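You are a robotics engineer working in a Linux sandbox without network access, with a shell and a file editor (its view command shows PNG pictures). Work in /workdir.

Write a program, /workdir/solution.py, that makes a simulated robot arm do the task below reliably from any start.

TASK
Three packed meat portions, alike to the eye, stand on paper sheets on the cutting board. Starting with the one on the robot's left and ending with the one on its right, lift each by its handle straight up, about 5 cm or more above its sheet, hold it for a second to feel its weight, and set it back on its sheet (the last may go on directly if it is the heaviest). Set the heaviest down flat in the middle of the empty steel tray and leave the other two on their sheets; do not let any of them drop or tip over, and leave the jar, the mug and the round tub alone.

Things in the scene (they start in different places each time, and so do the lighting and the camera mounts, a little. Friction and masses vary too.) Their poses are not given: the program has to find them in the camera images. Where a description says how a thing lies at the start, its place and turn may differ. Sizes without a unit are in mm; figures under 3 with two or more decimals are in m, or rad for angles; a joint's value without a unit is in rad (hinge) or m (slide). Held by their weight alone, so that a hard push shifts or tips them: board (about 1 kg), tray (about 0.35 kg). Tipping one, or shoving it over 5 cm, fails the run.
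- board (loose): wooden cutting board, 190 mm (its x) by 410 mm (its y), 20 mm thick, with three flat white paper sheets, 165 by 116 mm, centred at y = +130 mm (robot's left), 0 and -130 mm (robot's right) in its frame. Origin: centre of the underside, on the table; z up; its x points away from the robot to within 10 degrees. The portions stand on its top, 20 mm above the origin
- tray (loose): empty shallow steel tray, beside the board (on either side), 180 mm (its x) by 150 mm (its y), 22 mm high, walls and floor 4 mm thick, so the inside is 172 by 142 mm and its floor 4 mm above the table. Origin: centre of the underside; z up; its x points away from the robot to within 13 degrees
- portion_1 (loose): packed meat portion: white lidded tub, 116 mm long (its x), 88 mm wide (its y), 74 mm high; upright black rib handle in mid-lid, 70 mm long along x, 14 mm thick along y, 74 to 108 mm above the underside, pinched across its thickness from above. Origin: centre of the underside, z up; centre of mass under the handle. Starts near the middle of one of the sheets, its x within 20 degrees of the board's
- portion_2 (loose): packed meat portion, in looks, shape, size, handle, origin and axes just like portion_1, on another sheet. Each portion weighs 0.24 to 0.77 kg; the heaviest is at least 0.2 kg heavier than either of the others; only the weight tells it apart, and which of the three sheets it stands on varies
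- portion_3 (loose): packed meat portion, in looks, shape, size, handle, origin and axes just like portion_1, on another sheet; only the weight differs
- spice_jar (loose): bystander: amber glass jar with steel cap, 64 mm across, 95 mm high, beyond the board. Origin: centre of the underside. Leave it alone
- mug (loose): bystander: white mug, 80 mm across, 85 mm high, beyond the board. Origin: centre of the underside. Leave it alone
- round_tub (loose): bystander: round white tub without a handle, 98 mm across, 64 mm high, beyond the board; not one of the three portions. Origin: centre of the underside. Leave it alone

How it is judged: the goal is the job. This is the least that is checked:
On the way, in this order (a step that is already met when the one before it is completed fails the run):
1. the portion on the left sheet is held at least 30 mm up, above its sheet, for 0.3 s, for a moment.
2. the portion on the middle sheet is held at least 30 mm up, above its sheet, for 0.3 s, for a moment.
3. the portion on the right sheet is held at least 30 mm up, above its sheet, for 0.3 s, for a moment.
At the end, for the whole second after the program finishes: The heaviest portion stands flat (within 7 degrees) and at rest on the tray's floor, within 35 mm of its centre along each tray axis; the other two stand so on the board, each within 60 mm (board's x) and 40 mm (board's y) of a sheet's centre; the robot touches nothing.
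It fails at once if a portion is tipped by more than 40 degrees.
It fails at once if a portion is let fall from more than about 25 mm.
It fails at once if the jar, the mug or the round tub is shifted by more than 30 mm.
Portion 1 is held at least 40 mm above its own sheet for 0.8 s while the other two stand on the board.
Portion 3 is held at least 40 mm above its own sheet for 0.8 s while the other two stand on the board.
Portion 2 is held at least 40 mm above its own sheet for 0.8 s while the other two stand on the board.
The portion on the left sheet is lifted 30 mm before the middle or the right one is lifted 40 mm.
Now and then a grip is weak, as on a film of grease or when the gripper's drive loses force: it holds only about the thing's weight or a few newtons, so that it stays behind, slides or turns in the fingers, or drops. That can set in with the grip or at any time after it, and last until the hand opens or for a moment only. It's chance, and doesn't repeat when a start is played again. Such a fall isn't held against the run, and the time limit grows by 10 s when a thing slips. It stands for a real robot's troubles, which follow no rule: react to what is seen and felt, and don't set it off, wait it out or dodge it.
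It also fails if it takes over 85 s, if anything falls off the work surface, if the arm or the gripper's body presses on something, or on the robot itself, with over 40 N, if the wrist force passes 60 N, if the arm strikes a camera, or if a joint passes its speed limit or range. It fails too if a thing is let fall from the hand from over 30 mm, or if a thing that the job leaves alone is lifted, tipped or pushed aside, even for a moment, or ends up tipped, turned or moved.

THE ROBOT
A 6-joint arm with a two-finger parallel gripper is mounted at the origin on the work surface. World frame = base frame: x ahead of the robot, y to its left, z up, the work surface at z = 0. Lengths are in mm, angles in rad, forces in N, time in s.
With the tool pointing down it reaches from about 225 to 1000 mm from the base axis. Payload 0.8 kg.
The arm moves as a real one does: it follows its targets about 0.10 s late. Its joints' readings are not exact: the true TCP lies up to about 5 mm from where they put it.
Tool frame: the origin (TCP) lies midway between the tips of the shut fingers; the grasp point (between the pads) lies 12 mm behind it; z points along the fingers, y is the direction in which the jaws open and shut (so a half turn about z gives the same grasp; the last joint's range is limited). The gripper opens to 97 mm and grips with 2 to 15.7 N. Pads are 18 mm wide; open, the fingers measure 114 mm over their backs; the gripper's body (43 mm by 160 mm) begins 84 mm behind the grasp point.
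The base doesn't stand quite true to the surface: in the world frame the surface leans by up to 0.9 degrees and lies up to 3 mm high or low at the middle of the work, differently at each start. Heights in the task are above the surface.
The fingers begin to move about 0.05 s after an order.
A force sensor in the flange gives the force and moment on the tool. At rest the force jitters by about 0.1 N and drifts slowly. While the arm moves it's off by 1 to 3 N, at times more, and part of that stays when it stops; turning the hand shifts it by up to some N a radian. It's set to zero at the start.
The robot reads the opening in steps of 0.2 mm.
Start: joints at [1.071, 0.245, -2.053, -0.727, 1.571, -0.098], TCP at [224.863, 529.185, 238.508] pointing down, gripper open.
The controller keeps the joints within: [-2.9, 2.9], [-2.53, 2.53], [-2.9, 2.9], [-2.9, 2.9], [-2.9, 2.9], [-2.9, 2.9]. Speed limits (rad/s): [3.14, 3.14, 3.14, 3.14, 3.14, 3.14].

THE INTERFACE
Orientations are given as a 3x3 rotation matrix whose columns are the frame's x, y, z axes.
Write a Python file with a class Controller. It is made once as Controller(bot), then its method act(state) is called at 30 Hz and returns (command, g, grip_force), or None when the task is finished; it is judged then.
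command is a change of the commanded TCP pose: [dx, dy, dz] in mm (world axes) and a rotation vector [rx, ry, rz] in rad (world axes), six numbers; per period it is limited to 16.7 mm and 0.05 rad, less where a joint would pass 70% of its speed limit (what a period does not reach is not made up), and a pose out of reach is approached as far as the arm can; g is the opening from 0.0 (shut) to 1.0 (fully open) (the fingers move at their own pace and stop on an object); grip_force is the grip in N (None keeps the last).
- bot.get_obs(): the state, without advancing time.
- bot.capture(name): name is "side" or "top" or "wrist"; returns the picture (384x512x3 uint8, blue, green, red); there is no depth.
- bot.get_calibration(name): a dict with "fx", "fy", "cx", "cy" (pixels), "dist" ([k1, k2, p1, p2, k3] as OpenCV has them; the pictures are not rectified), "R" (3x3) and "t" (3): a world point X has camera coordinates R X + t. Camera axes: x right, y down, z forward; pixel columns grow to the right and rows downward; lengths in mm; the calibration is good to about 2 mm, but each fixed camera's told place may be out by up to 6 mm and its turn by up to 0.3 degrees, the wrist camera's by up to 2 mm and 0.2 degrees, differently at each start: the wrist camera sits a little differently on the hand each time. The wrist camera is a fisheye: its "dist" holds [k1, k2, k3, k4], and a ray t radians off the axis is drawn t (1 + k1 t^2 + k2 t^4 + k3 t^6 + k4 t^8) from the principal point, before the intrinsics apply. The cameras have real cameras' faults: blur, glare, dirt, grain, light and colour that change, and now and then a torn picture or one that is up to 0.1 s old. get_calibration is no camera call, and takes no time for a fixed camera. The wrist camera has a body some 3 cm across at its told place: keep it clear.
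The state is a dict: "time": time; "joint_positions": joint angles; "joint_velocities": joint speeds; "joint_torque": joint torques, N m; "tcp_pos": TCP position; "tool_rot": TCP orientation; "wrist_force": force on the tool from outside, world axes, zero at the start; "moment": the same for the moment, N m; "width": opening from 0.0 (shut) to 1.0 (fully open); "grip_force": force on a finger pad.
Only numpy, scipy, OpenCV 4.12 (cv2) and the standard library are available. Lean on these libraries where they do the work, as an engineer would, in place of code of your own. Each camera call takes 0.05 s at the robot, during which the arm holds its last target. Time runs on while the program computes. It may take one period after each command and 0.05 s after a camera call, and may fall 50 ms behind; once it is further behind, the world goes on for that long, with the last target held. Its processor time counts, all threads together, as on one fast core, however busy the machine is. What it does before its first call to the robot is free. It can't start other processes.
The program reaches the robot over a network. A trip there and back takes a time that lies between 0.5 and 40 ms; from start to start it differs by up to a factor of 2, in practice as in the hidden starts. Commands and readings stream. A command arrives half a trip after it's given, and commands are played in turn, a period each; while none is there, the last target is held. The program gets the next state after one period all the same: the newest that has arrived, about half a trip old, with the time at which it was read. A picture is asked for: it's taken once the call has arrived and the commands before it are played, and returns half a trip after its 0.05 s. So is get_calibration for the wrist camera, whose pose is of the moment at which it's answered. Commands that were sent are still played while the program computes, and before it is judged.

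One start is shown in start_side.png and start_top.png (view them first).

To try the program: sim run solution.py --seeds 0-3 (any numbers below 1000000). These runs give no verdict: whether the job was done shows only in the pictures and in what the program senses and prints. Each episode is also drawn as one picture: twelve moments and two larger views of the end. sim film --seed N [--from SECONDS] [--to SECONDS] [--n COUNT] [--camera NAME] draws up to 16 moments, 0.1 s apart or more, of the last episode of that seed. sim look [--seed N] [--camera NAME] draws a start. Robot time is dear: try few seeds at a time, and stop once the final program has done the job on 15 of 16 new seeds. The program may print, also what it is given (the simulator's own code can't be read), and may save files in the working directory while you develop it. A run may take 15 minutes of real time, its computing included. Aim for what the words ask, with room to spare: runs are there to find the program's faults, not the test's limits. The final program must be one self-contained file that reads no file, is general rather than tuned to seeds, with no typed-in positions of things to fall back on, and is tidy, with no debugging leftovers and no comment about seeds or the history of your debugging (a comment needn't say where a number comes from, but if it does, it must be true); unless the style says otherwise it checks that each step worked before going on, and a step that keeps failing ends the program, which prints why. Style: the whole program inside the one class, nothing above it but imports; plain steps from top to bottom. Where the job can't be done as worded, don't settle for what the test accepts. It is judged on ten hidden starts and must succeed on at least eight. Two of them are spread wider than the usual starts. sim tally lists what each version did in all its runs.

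View /workdir/start_side.png

View /workdir/start_top.png

```bash
cd /workdir; ls -la; sim --help; sim run --help; sim look --help; sim film --help; nproc; python3 -V
```

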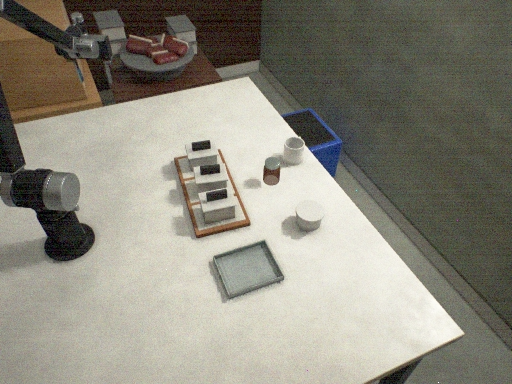

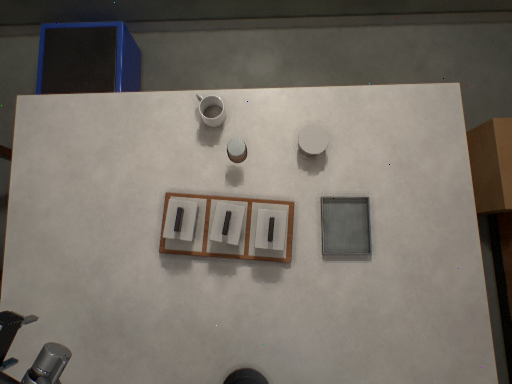

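```text
total 620
drwxr-xr-x  3 agent agent   4096 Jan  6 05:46 .
drwxr-xr-x 23 root  root    4096 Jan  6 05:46 ..
drwxr-xr-x  2 agent agent   4096 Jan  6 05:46 pics
-rw-r--r--  1 agent agent 388784 Jan  1  1970 start_side.png
-rw-r--r--  1 agent agent 231499 Jan  1  1970 start_top.png
usage: sim [-h] {run,look,film,tally} ...

positional arguments:
  {run,look,film,tally}

options:
  -h, --help            show this help message and exit
usage: sim run [-h] [--seeds SEEDS] [--film] program

positional arguments:
  program

options:
  -h, --help     show this help message and exit
  --seeds SEEDS
  --film
usage: sim look [-h] [--seed SEED] [--camera CAMERA]

options:
  -h, --help       show this help message and exit
  --seed SEED
  --camera CAMERA
usage: sim film [-h] [--seed SEED] [--from START] [--to STOP] [--n N]
                [--camera CAMERA]

options:
  -h, --help       show this help message and exit
  --seed SEED
  --from START
  --to STOP
  --n N
  --camera CAMERA
4
Python 3.13.15
```

```bash
cd /workdir; for s in 1 2 3; do sim look --seed $s --camera top; done; sim look --seed 1 --camera wrist; ls pics
mkdir -p data
cat > probe.py <<'E'
import numpy as np, cv2, pickle, time
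class Controller:
    def __init__(s,bot):
        s.bot=bot
    def act(s,st):
        b=s.bot
        d={n:([b.capture(n) for _ in range(3)],b.get_calibration(n)) for n in ('top','side','wrist')}
        d['st']=st
        np.set_printoptions(precision=4,suppress=True)
        print(st)
        for n in ('top','side','wrist'): print(n,d[n][1])
        name='data/p_%d.pkl'%(abs(d['top'][1]['t'][0])*1000)
        print(name)
        pickle.dump(d,open(name,'wb'))
        return None
E
sim run probe.py --seeds 0-1; ls data
```

```text
picture: /workdir/pics/look_1.png
picture: /workdir/pics/look_2.png
picture: /workdir/pics/look_3.png
picture: /workdir/pics/look_4.png
look_1.png
look_2.png
look_3.png
look_4.png
seed 0: ran (1.92 s)
  peaks (forces smoothed over 0.04 s; joint_speed as a share of its limit): {'wrist_N': 0.01, 'joint_speed': 0.0}
  printed:
    {'time': 0.0, 'joint_positions': array([ 1.0706,  0.2458, -2.0532, -0.7262,  1.5708, -0.0984]), 'joint_velocities': array([ 0.0006, -0.0002, -0.0015,  0.0005, -0.0008, -0.0004]), 'joint_torque': array([  0.0107, -18.5538,   7.9552,  -1.5509,  -0.0133,   0.0245]), 'tcp_pos': array([224.6201, 528.7406, 237.7314]), 'tool_rot': array([[ 0.3911,  0.9204, -0.001 ],
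           [ 0.9204, -0.3911, -0.0018],
           [-0.0021, -0.0002, -1.    ]]), 'wrist_force': array([0., 0., 0.]), 'moment': array([-0.0001, -0.0011,  0.0007]), 'grip_force': 0.0, 'width': 0.9996271748135873}
    top {'fx': 391.672, 'fy': 391.672, 'cx': 253.02800000000002, 'cy': 173.652, 'dist': array([0., 0., 0., 0., 0.]), 'R': array([[-0.0073, -1.    , -0.0067],
           [-0.9861,  0.0083, -0.1661],
           [ 0.1662,  0.0054, -0.9861]]), 't': array([ -54.8516,  642.6122, 1130.9513])}
    side {'fx': 400.16, 'fy': 400.16, 'cx': 253.18, 'cy': 190.7, 'dist': array([0.069, 0.   , 0.   , 0.   , 0.   ]), 'R': array([[ 0.9072, -0.4208,  0.0014],
           [-0.2926, -0.6332, -0.7165],
           [ 0.3024,  0.6496, -0.6975]]), 't': array([-607.98  ,  184.9786, 1325.5171])}
    wrist {'fx': 189.64000000000001, 'fy': 190.08, 'cx': 255.5, 'cy': 191.5, 'dist': array([0.3497, 0.0012, 0.    , 0.    ]), 'R': array([[ 0.9203, -0.3911,  0.0003],
           [-0.3726, -0.8764,  0.3051],
           [-0.1191, -0.2809, -0.9523]]), 't': array([ -5.4736, 507.8187, 573.6308])}
    data/p_54851.pkl
seed 1: ran (1.94 s)
  peaks (forces smoothed over 0.04 s; joint_speed as a share of its limit): {'wrist_N': 0.02, 'joint_speed': 0.0}
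  printed:
    {'time': 0.0, 'joint_positions': array([ 1.0706,  0.2458, -2.0532, -0.7262,  1.5708, -0.0984]), 'joint_velocities': array([-0.0002,  0.0001, -0.0012,  0.0004,  0.0013,  0.001 ]), 'joint_torque': array([ -0.11  , -18.3424,   8.0854,  -1.5472,   0.0508,   0.0571]), 'tcp_pos': array([224.607 , 528.733 , 237.7228]), 'tool_rot': array([[ 0.3911,  0.9204, -0.001 ],
           [ 0.9204, -0.3911, -0.0018],
           [-0.0021, -0.0002, -1.    ]]), 'wrist_force': array([0., 0., 0.]), 'moment': array([0.0127, 0.0085, 0.0048]), 'grip_force': 0.0, 'width': 0.9996271748135873}
    top {'fx': 391.672, 'fy': 391.672, 'cx': 253.02800000000002, 'cy': 173.652, 'dist': array([0., 0., 0., 0., 0.]), 'R': array([[-0.0199, -0.9998, -0.0033],
           [-0.9865,  0.0202, -0.1622],
           [ 0.1623,  0.0001, -0.9867]]), 't': array([ -31.488 ,  639.4146, 1154.0723])}
    side {'fx': 400.16, 'fy': 400.16, 'cx': 253.18, 'cy': 190.7, 'dist': array([0.069, 0.   , 0.   , 0.   , 0.   ]), 'R': array([[ 0.8955, -0.444 , -0.0307],
           [-0.3365, -0.6303, -0.6996],
           [ 0.2913,  0.6368, -0.7139]]), 't': array([-594.7592,  216.2127, 1331.4112])}
    wrist {'fx': 189.64000000000001, 'fy': 190.08, 'cx': 255.5, 'cy': 191.5, 'dist': array([0.3497, 0.0012, 0.    , 0.    ]), 'R': array([[ 0.9203, -0.3911,  0.0003],
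           [-0.3725, -0.8764,  0.3051],
           [-0.1191, -0.2809, -0.9523]]), 't': array([ -5.4723, 507.8055, 573.6271])}
    data/p_31487.pkl
2 run
p_31487.pkl
p_54851.pkl
```

```bash
cd /workdir; python3 -c "
import cv2,numpy as np
a=[cv2.imread(f'pics/look_{i}.png') for i in (1,2,3,4)]
print([x.shape for x in a])
cv2.imwrite('v.png',cv2.resize(np.vstack([np.hstack(a[:2]),np.hstack(a[2:])]),None,fx=1.5,fy=1.5))"
```

View /workdir/v.png

```text
[(384, 512, 3), (384, 512, 3), (384, 512, 3), (384, 512, 3)]
```

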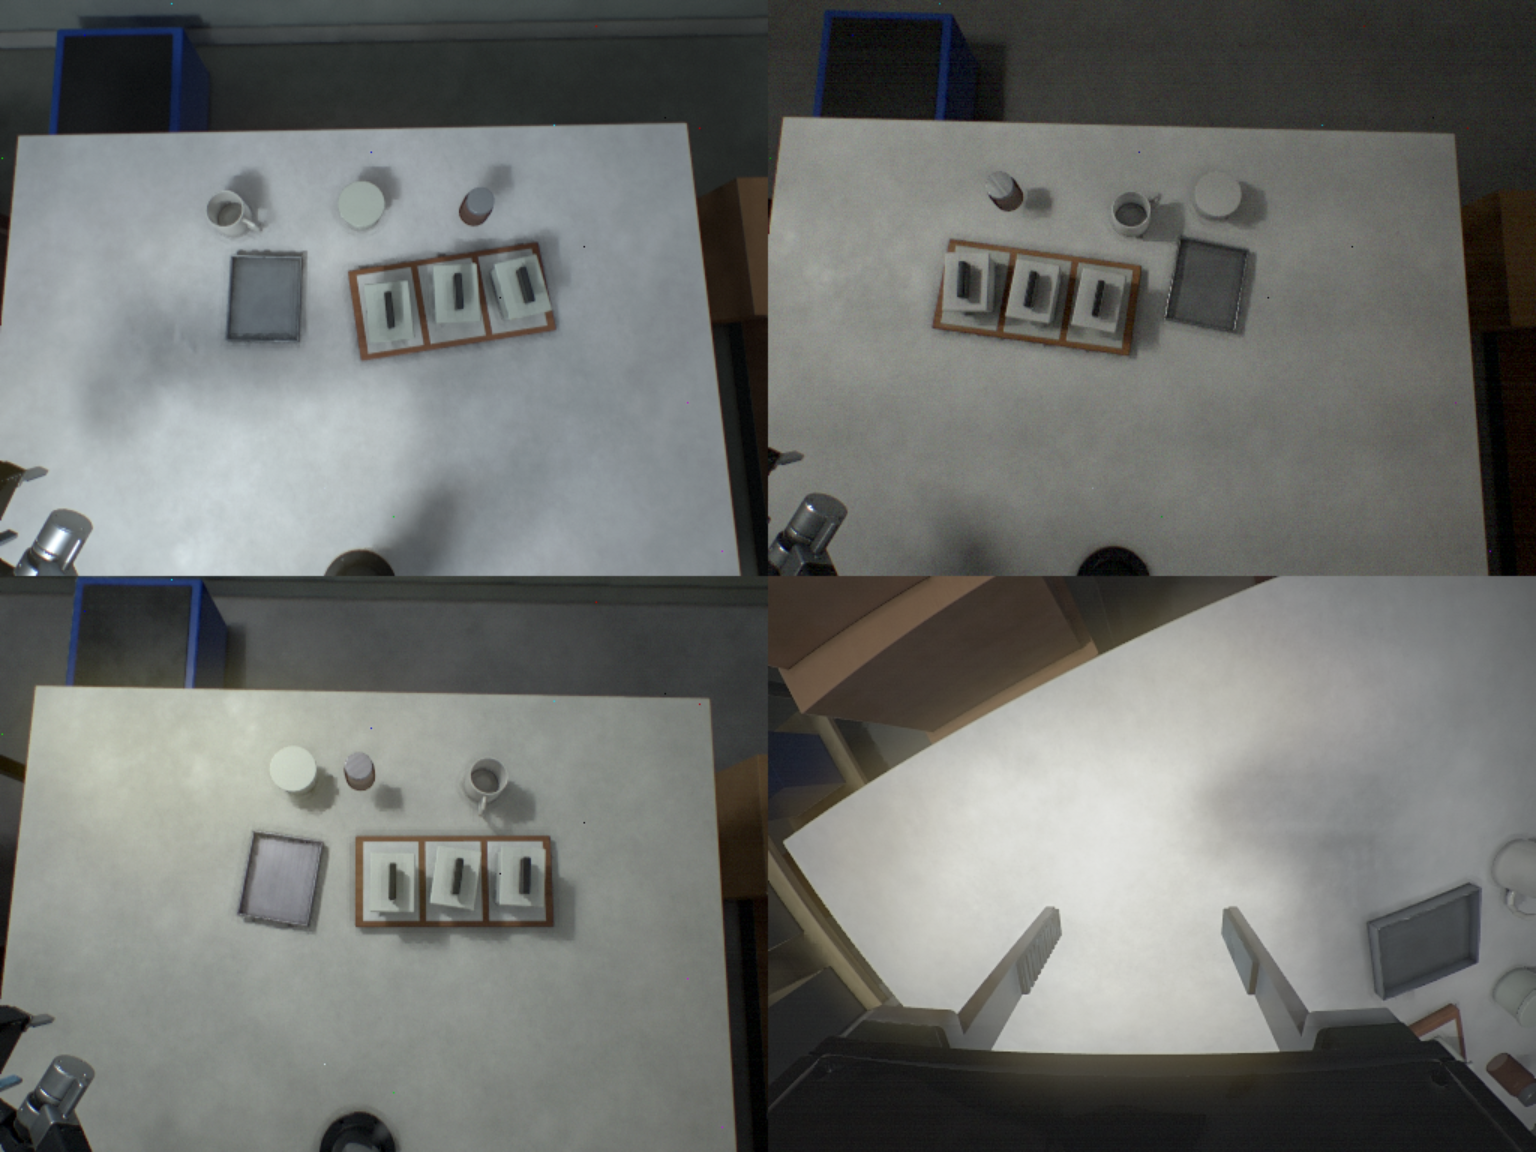

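```bash
cd /workdir; for s in $(seq 4 23); do p=$(sim look --seed $s --camera top | awk '{print $2}'); cp $p data/top_$s.png; done
python3 -c "
import cv2,numpy as np
a=[cv2.imread(f'data/top_{i}.png')[70:384,70:450] for i in range(4,24)]
cv2.imwrite('v.png',np.vstack([np.hstack(a[i:i+5]) for i in range(0,20,5)]))"
```

View /workdir/v.png

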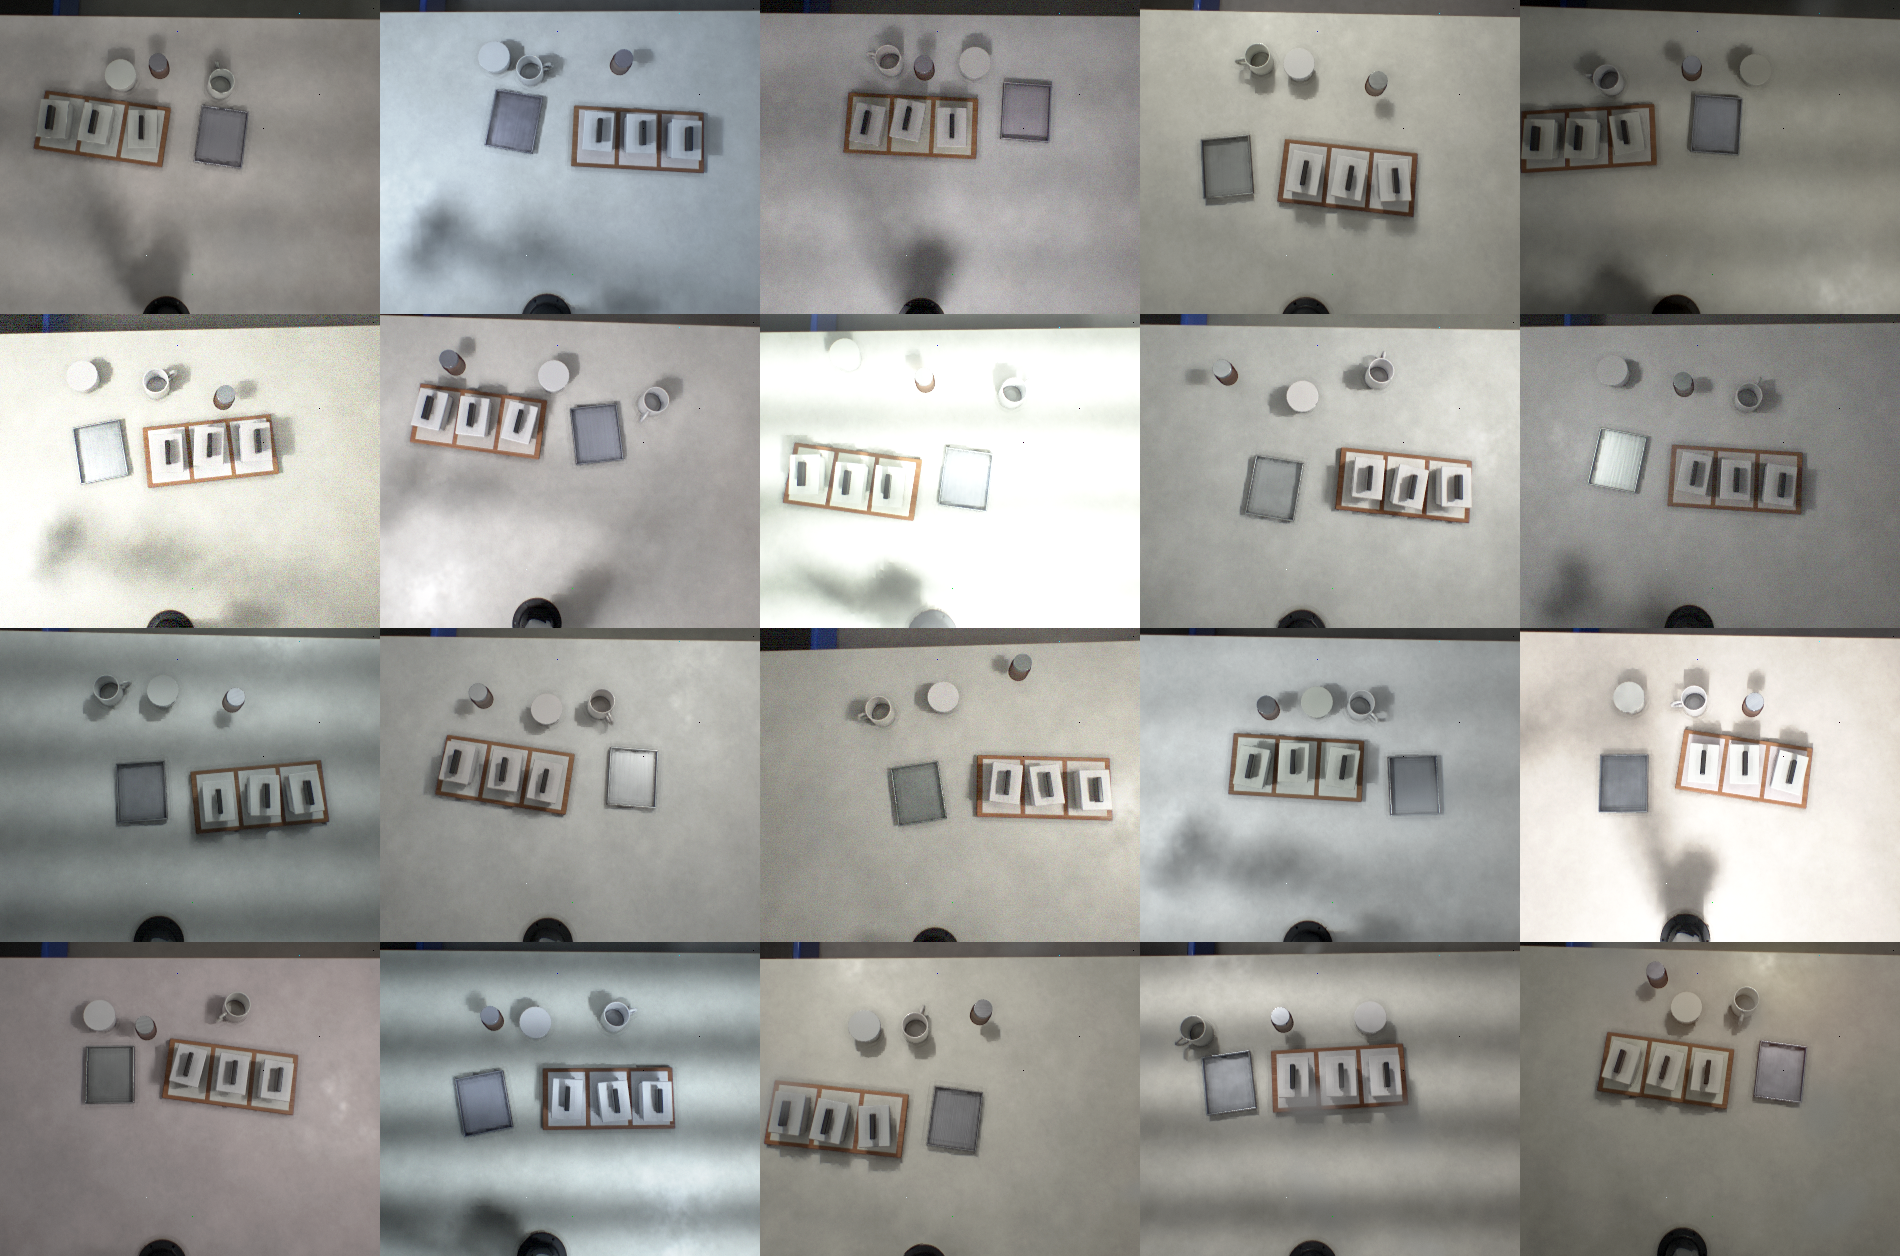

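```bash
cd /workdir; cat > vis.py <<'E'
import cv2
import numpy as np
from scipy.optimize import least_squares
from scipy.spatial.transform import Rotation


class Controller:
    BOARD_TOP = 20.0
    SHEETS_Y = (130.0, 0.0, -130.0)
    TRAY_RIM, TRAY_FLOOR = 22.0, 4.0
    LID, HANDLE_TOP = 74.0, 108.0

    @staticmethod
    def turn(yaw):
        """Rotation in the plane."""
        return np.array([[np.cos(yaw), -np.sin(yaw)], [np.sin(yaw), np.cos(yaw)]])

    @staticmethod
    def project(points, cal):
        """Pixels of world points."""
        local = (points.reshape(-1, 3) @ np.transpose(cal["R"]) + cal["t"])[:, None]
        matrix = np.array([[cal["fx"], 0, cal["cx"]], [0, cal["fy"], cal["cy"]], [0, 0, 1]])
        lens = cv2.fisheye if len(cal["dist"]) == 4 else cv2
        return lens.projectPoints(local, np.zeros(3), np.zeros(3), matrix, np.array(cal["dist"], float))[0][:, 0]

    def plan_view(self, view, centre, half, z, step):
        """The picture redrawn on a level plane: rows along x, columns along y, step mm apart."""
        picture, cal = view
        nx, ny = (int(np.ceil(h / step / 5)) for h in half)
        x, y = np.mgrid[-nx:nx + 1, -ny:ny + 1] * 5.0 * step
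        coarse = self.project(np.dstack([x + centre[0], y + centre[1], np.full_like(x, z)]), cal)
        pixels = cv2.resize(coarse.reshape(*x.shape, 2).astype(np.float32), None, fx=5, fy=5)[2:-2, 2:-2]
        return cv2.remap(picture, pixels, None, cv2.INTER_LINEAR, borderMode=cv2.BORDER_REPLICATE)

    def match(self, plan, centre, step, pattern, half, yaws):
        """Best place, yaw and correlation of pattern(x, y) in a plan view."""
        nx, ny = (int(h / step) for h in half)
        grid = np.dstack(np.mgrid[-nx:nx + 1, -ny:ny + 1]) * step
        best = (None, None, -1.0)
        for yaw in yaws:
            local = grid @ self.turn(yaw)
            template = pattern(local[..., 0], local[..., 1]).astype(np.float32)
            scores = cv2.matchTemplate(plan, template, cv2.TM_CCOEFF_NORMED)
            _, score, _, (col, row) = cv2.minMaxLoc(scores)
            if score > best[2]:
                best = (centre + (np.array([row, col]) - (np.array(scores.shape) - 1) / 2) * step, yaw, score)
        return best

    @staticmethod
    def patch(x, y, length, width, blur):
        """A soft-edged rectangle: 1 inside, 0 outside."""
        return np.clip(0.5 - np.maximum(abs(x) - length / 2, abs(y) - width / 2) / blur, 0, 1)

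    def find_board(self, view):
        centre = np.array([530.0, 0.0])
        blue, green, red = cv2.split(self.plan_view(view, centre, (360, 680), self.BOARD_TOP, 4))
        brown = (red - blue) / (red + green + blue + 30)
        brown = np.clip(brown - np.median(brown), 0, 0.15)

        def wood(x, y):
            return self.patch(x, y, 190, 410, 6) - sum(self.patch(x, y - s, 165, 116, 6) for s in self.SHEETS_Y)

        return self.match(brown, centre, 4, wood, (150, 240), np.radians(np.arange(-15, 15.1, 1.5)))

    def find_tray(self, view, centre, half, step):
        grey = np.log(self.plan_view(view, centre, half, self.TRAY_RIM, step).mean(axis=2) + 10)
        edges = np.dstack([abs(cv2.Sobel(grey, -1, 0, 1)), abs(cv2.Sobel(grey, -1, 1, 0))])
        edges = np.sqrt(cv2.GaussianBlur(edges, (0, 0), 2.5 / step) + 0.05)

        def rim(x, y):
            return np.dstack([self.patch(abs(x) - 87, y, 14, 150, 10), self.patch(x, abs(y) - 72, 180, 14, 10)])

        return self.match(edges, centre, step, rim, (120, 110), np.radians(np.arange(-20, 21, 2)))

    def find_handle(self, view, centre, half, z, yaws):
        grey = self.plan_view(view, centre, half, z, 2).max(axis=2)

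        def bar(x, y):
            return -self.patch(x, y, 72, 18, 5)

        return self.match(np.log(grey + 10), centre, 2, bar, (48, 34), yaws)
E
cat > t1.py <<'E'
from vis import *
import pickle,time
c=Controller()
cal=pickle.load(open('data/p_54851.pkl','rb'))['top'][1]
out=[]
def rect(im,p,yaw,l,w,z,col):
    q=np.array([[1,1],[1,-1],[-1,-1],[-1,1]])*[l/2,w/2]@c.turn(yaw).T+p
    cv2.polylines(im,[np.int32(c.project(np.c_[q,[z]*4],cal)*16)],True,col,1,cv2.LINE_AA,4)
for f in [f'data/top_{i}.png' for i in range(4,24)]+[f'pics/look_{i}.png' for i in (1,2,3)]+['start_top.png']:
    im=cv2.imread(f); v=(im.astype(np.float32),cal); t=time.process_time()
    b,by,bs=c.find_board(v)
    T=[c.find_tray(v,b+c.turn(by)@[0,s*370],(260,230),2.5) for s in (1,-1)]
    tr=max(T,key=lambda a:a[2])
    H=[c.find_handle(v,b+c.turn(by)@[0,s],(85,65),120,by+np.radians(np.arange(-30,31,3))) for s in c.SHEETS_Y]
    print(f,b,round(bs,2),[round(a[2],2) for a in T],((tr[0]-b)@c.turn(by)).round(),[(((h[0]-b)@c.turn(by)).round().tolist(),round(h[2],2)) for h in H],round(time.process_time()-t,2))
    rect(im,b,by,190,410,20,(0,255,0));rect(im,*tr[:2],180,150,22,(0,0,255))
    for h in H: rect(im,*h[:2],70,14,120,(0,255,255))
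    out.append(im[110:310,50:450])
cv2.imwrite('v.png',np.vstack([np.hstack(out[i:i+4]) for i in range(0,24,4)]))
E
python3 t1.py
```

View /workdir/v.png

```text
data/top_4.png [574. 192.] 0.77 [0.35, 0.8] [  32. -365.] [([2.0, 130.0], 0.9), ([7.0, 5.0], 0.94), ([12.0, -132.0], 0.93)] 0.31
data/top_5.png [ 538. -288.] 0.87 [0.73, 0.38] [ 37. 382.] [([10.0, 127.0], 0.87), ([10.0, 5.0], 0.87), ([-2.0, -124.0], 0.83)] 0.32
data/top_6.png [582.  40.] 0.93 [0.23, 0.78] [  59. -352.] [([-7.0, 120.0], 0.94), ([8.0, 4.0], 0.95), ([-6.0, -124.0], 0.91)] 0.32
data/top_7.png [ 422. -132.] 0.93 [0.78, 0.24] [ -2. 367.] [([0.0, 126.0], 0.92), ([0.0, 0.0], 0.91), ([6.0, -127.0], 0.95)] 0.31
data/top_8.png [546. 296.] 0.85 [0.27, 0.78] [  21. -391.] [([-3.0, 120.0], 0.86), ([-8.0, -2.0], 0.88), ([-2.0, -134.0], 0.89)] 0.3
data/top_9.png [ 546. -140.] 0.85 [0.76, 0.25] [ 33. 329.] [([1.0, 122.0], 0.84), ([8.0, 3.0], 0.86), ([4.0, -132.0], 0.85)] 0.31
data/top_10.png [642. 204.] 0.84 [0.35, 0.75] [   7. -369.] [([6.0, 127.0], 0.9), ([2.0, -2.0], 0.89), ([-1.0, -140.0], 0.9)] 0.31
data/top_11.png [458. 220.] 0.79 [0.43, 0.84] [  51. -338.] [([4.0, 118.0], 0.89), ([-5.0, -9.0], 0.92), ([-3.0, -122.0], 0.92)] 0.31
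data/top_12.png [ 442. -304.] 0.82 [0.71, 0.35] [-50. 392.] [([5.0, 120.0], 0.79), ([-6.0, 3.0], 0.78), ([6.0, -125.0], 0.79)] 0.32
data/top_13.png [ 462. -156.] 0.82 [0.74, 0.23] [ 28. 360.] [([3.0, 120.0], 0.8), ([-6.0, 4.0], 0.85), ([-11.0, -123.0], 0.85)] 0.33
data/top_14.png [ 450. -288.] 0.88 [0.76, 0.35] [ 39. 357.] [([-6.0, 132.0], 0.88), ([0.0, 0.0], 0.88), ([-3.0, -118.0], 0.87)] 0.29
data/top_15.png [518. 120.] 0.86 [0.2, 0.87] [  42. -381.] [([8.0, 129.0], 0.89), ([7.0, -9.0], 0.91), ([-7.0, -127.0], 0.9)] 0.28
data/top_16.png [ 478. -364.] 0.85 [0.8, 0.33] [-28. 384.] [([6.0, 130.0], 0.81), ([2.0, 16.0], 0.79), ([-8.0, -118.0], 0.81)] 0.3
data/top_17.png [538.  24.] 0.91 [0.26, 0.75] [ -26. -360.] [([-13.0, 119.0], 0.8), ([10.0, 1.0], 0.84), ([3.0, -142.0], 0.86)] 0.27
data/top_18.png [ 534. -184.] 0.9 [0.83, 0.36] [-99. 357.] [([-7.0, 125.0], 0.9), ([7.0, 9.0], 0.95), ([3.0, -123.0], 0.94)] 0.3
data/top_19.png [ 554. -204.] 0.89 [0.78, 0.39] [-43. 369.] [([7.0, 135.0], 0.85), ([-1.0, 6.0], 0.81), ([-6.0, -119.0], 0.79)] 0.27
data/top_20.png [ 486. -196.] 0.83 [0.75, 0.35] [ -8. 382.] [([-2.0, 128.0], 0.85), ([-10.0, -6.0], 0.85), ([-10.0, -126.0], 0.84)] 0.3
data/top_21.png [430. 264.] 0.81 [0.35, 0.76] [  31. -357.] [([1.0, 118.0], 0.83), ([-10.0, -1.0], 0.89), ([-10.0, -131.0], 0.94)] 0.3
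data/top_22.png [ 550. -104.] 0.87 [0.76, 0.22] [  3. 332.] [([2.0, 130.0], 0.89), ([-4.0, -8.0], 0.88), ([-8.0, -134.0], 0.91)] 0.3
data/top_23.png [574.  56.] 0.85 [0.24, 0.78] [  42. -346.] [([-7.0, 123.0], 0.93), ([-5.0, -5.0], 0.94), ([-1.0, -126.0], 0.91)] 0.3
pics/look_1.png [ 566. -204.] 0.84 [0.79, 0.38] [ 71. 371.] [([-9.0, 127.0], 0.88), ([5.0, -5.0], 0.91), ([-4.0, -131.0], 0.85)] 0.3
pics/look_2.png [578. 168.] 0.88 [0.27, 0.77] [  74. -341.] [([-0.0, 120.0], 0.78), ([2.0, -10.0], 0.79), ([3.0, -138.0], 0.8)] 0.27
pics/look_3.png [ 558. -208.] 0.89 [0.76, 0.36] [  0. 352.] [([-14.0, 122.0], 0.83), ([-4.0, 2.0], 0.84), ([-4.0, -124.0], 0.87)] 0.28
start_top.png [486.  24.] 0.83 [0.28, 0.78] [  27. -360.] [([6.0, 126.0], 0.96), ([5.0, -8.0], 0.93), ([-4.0, -132.0], 0.91)] 0.3
```

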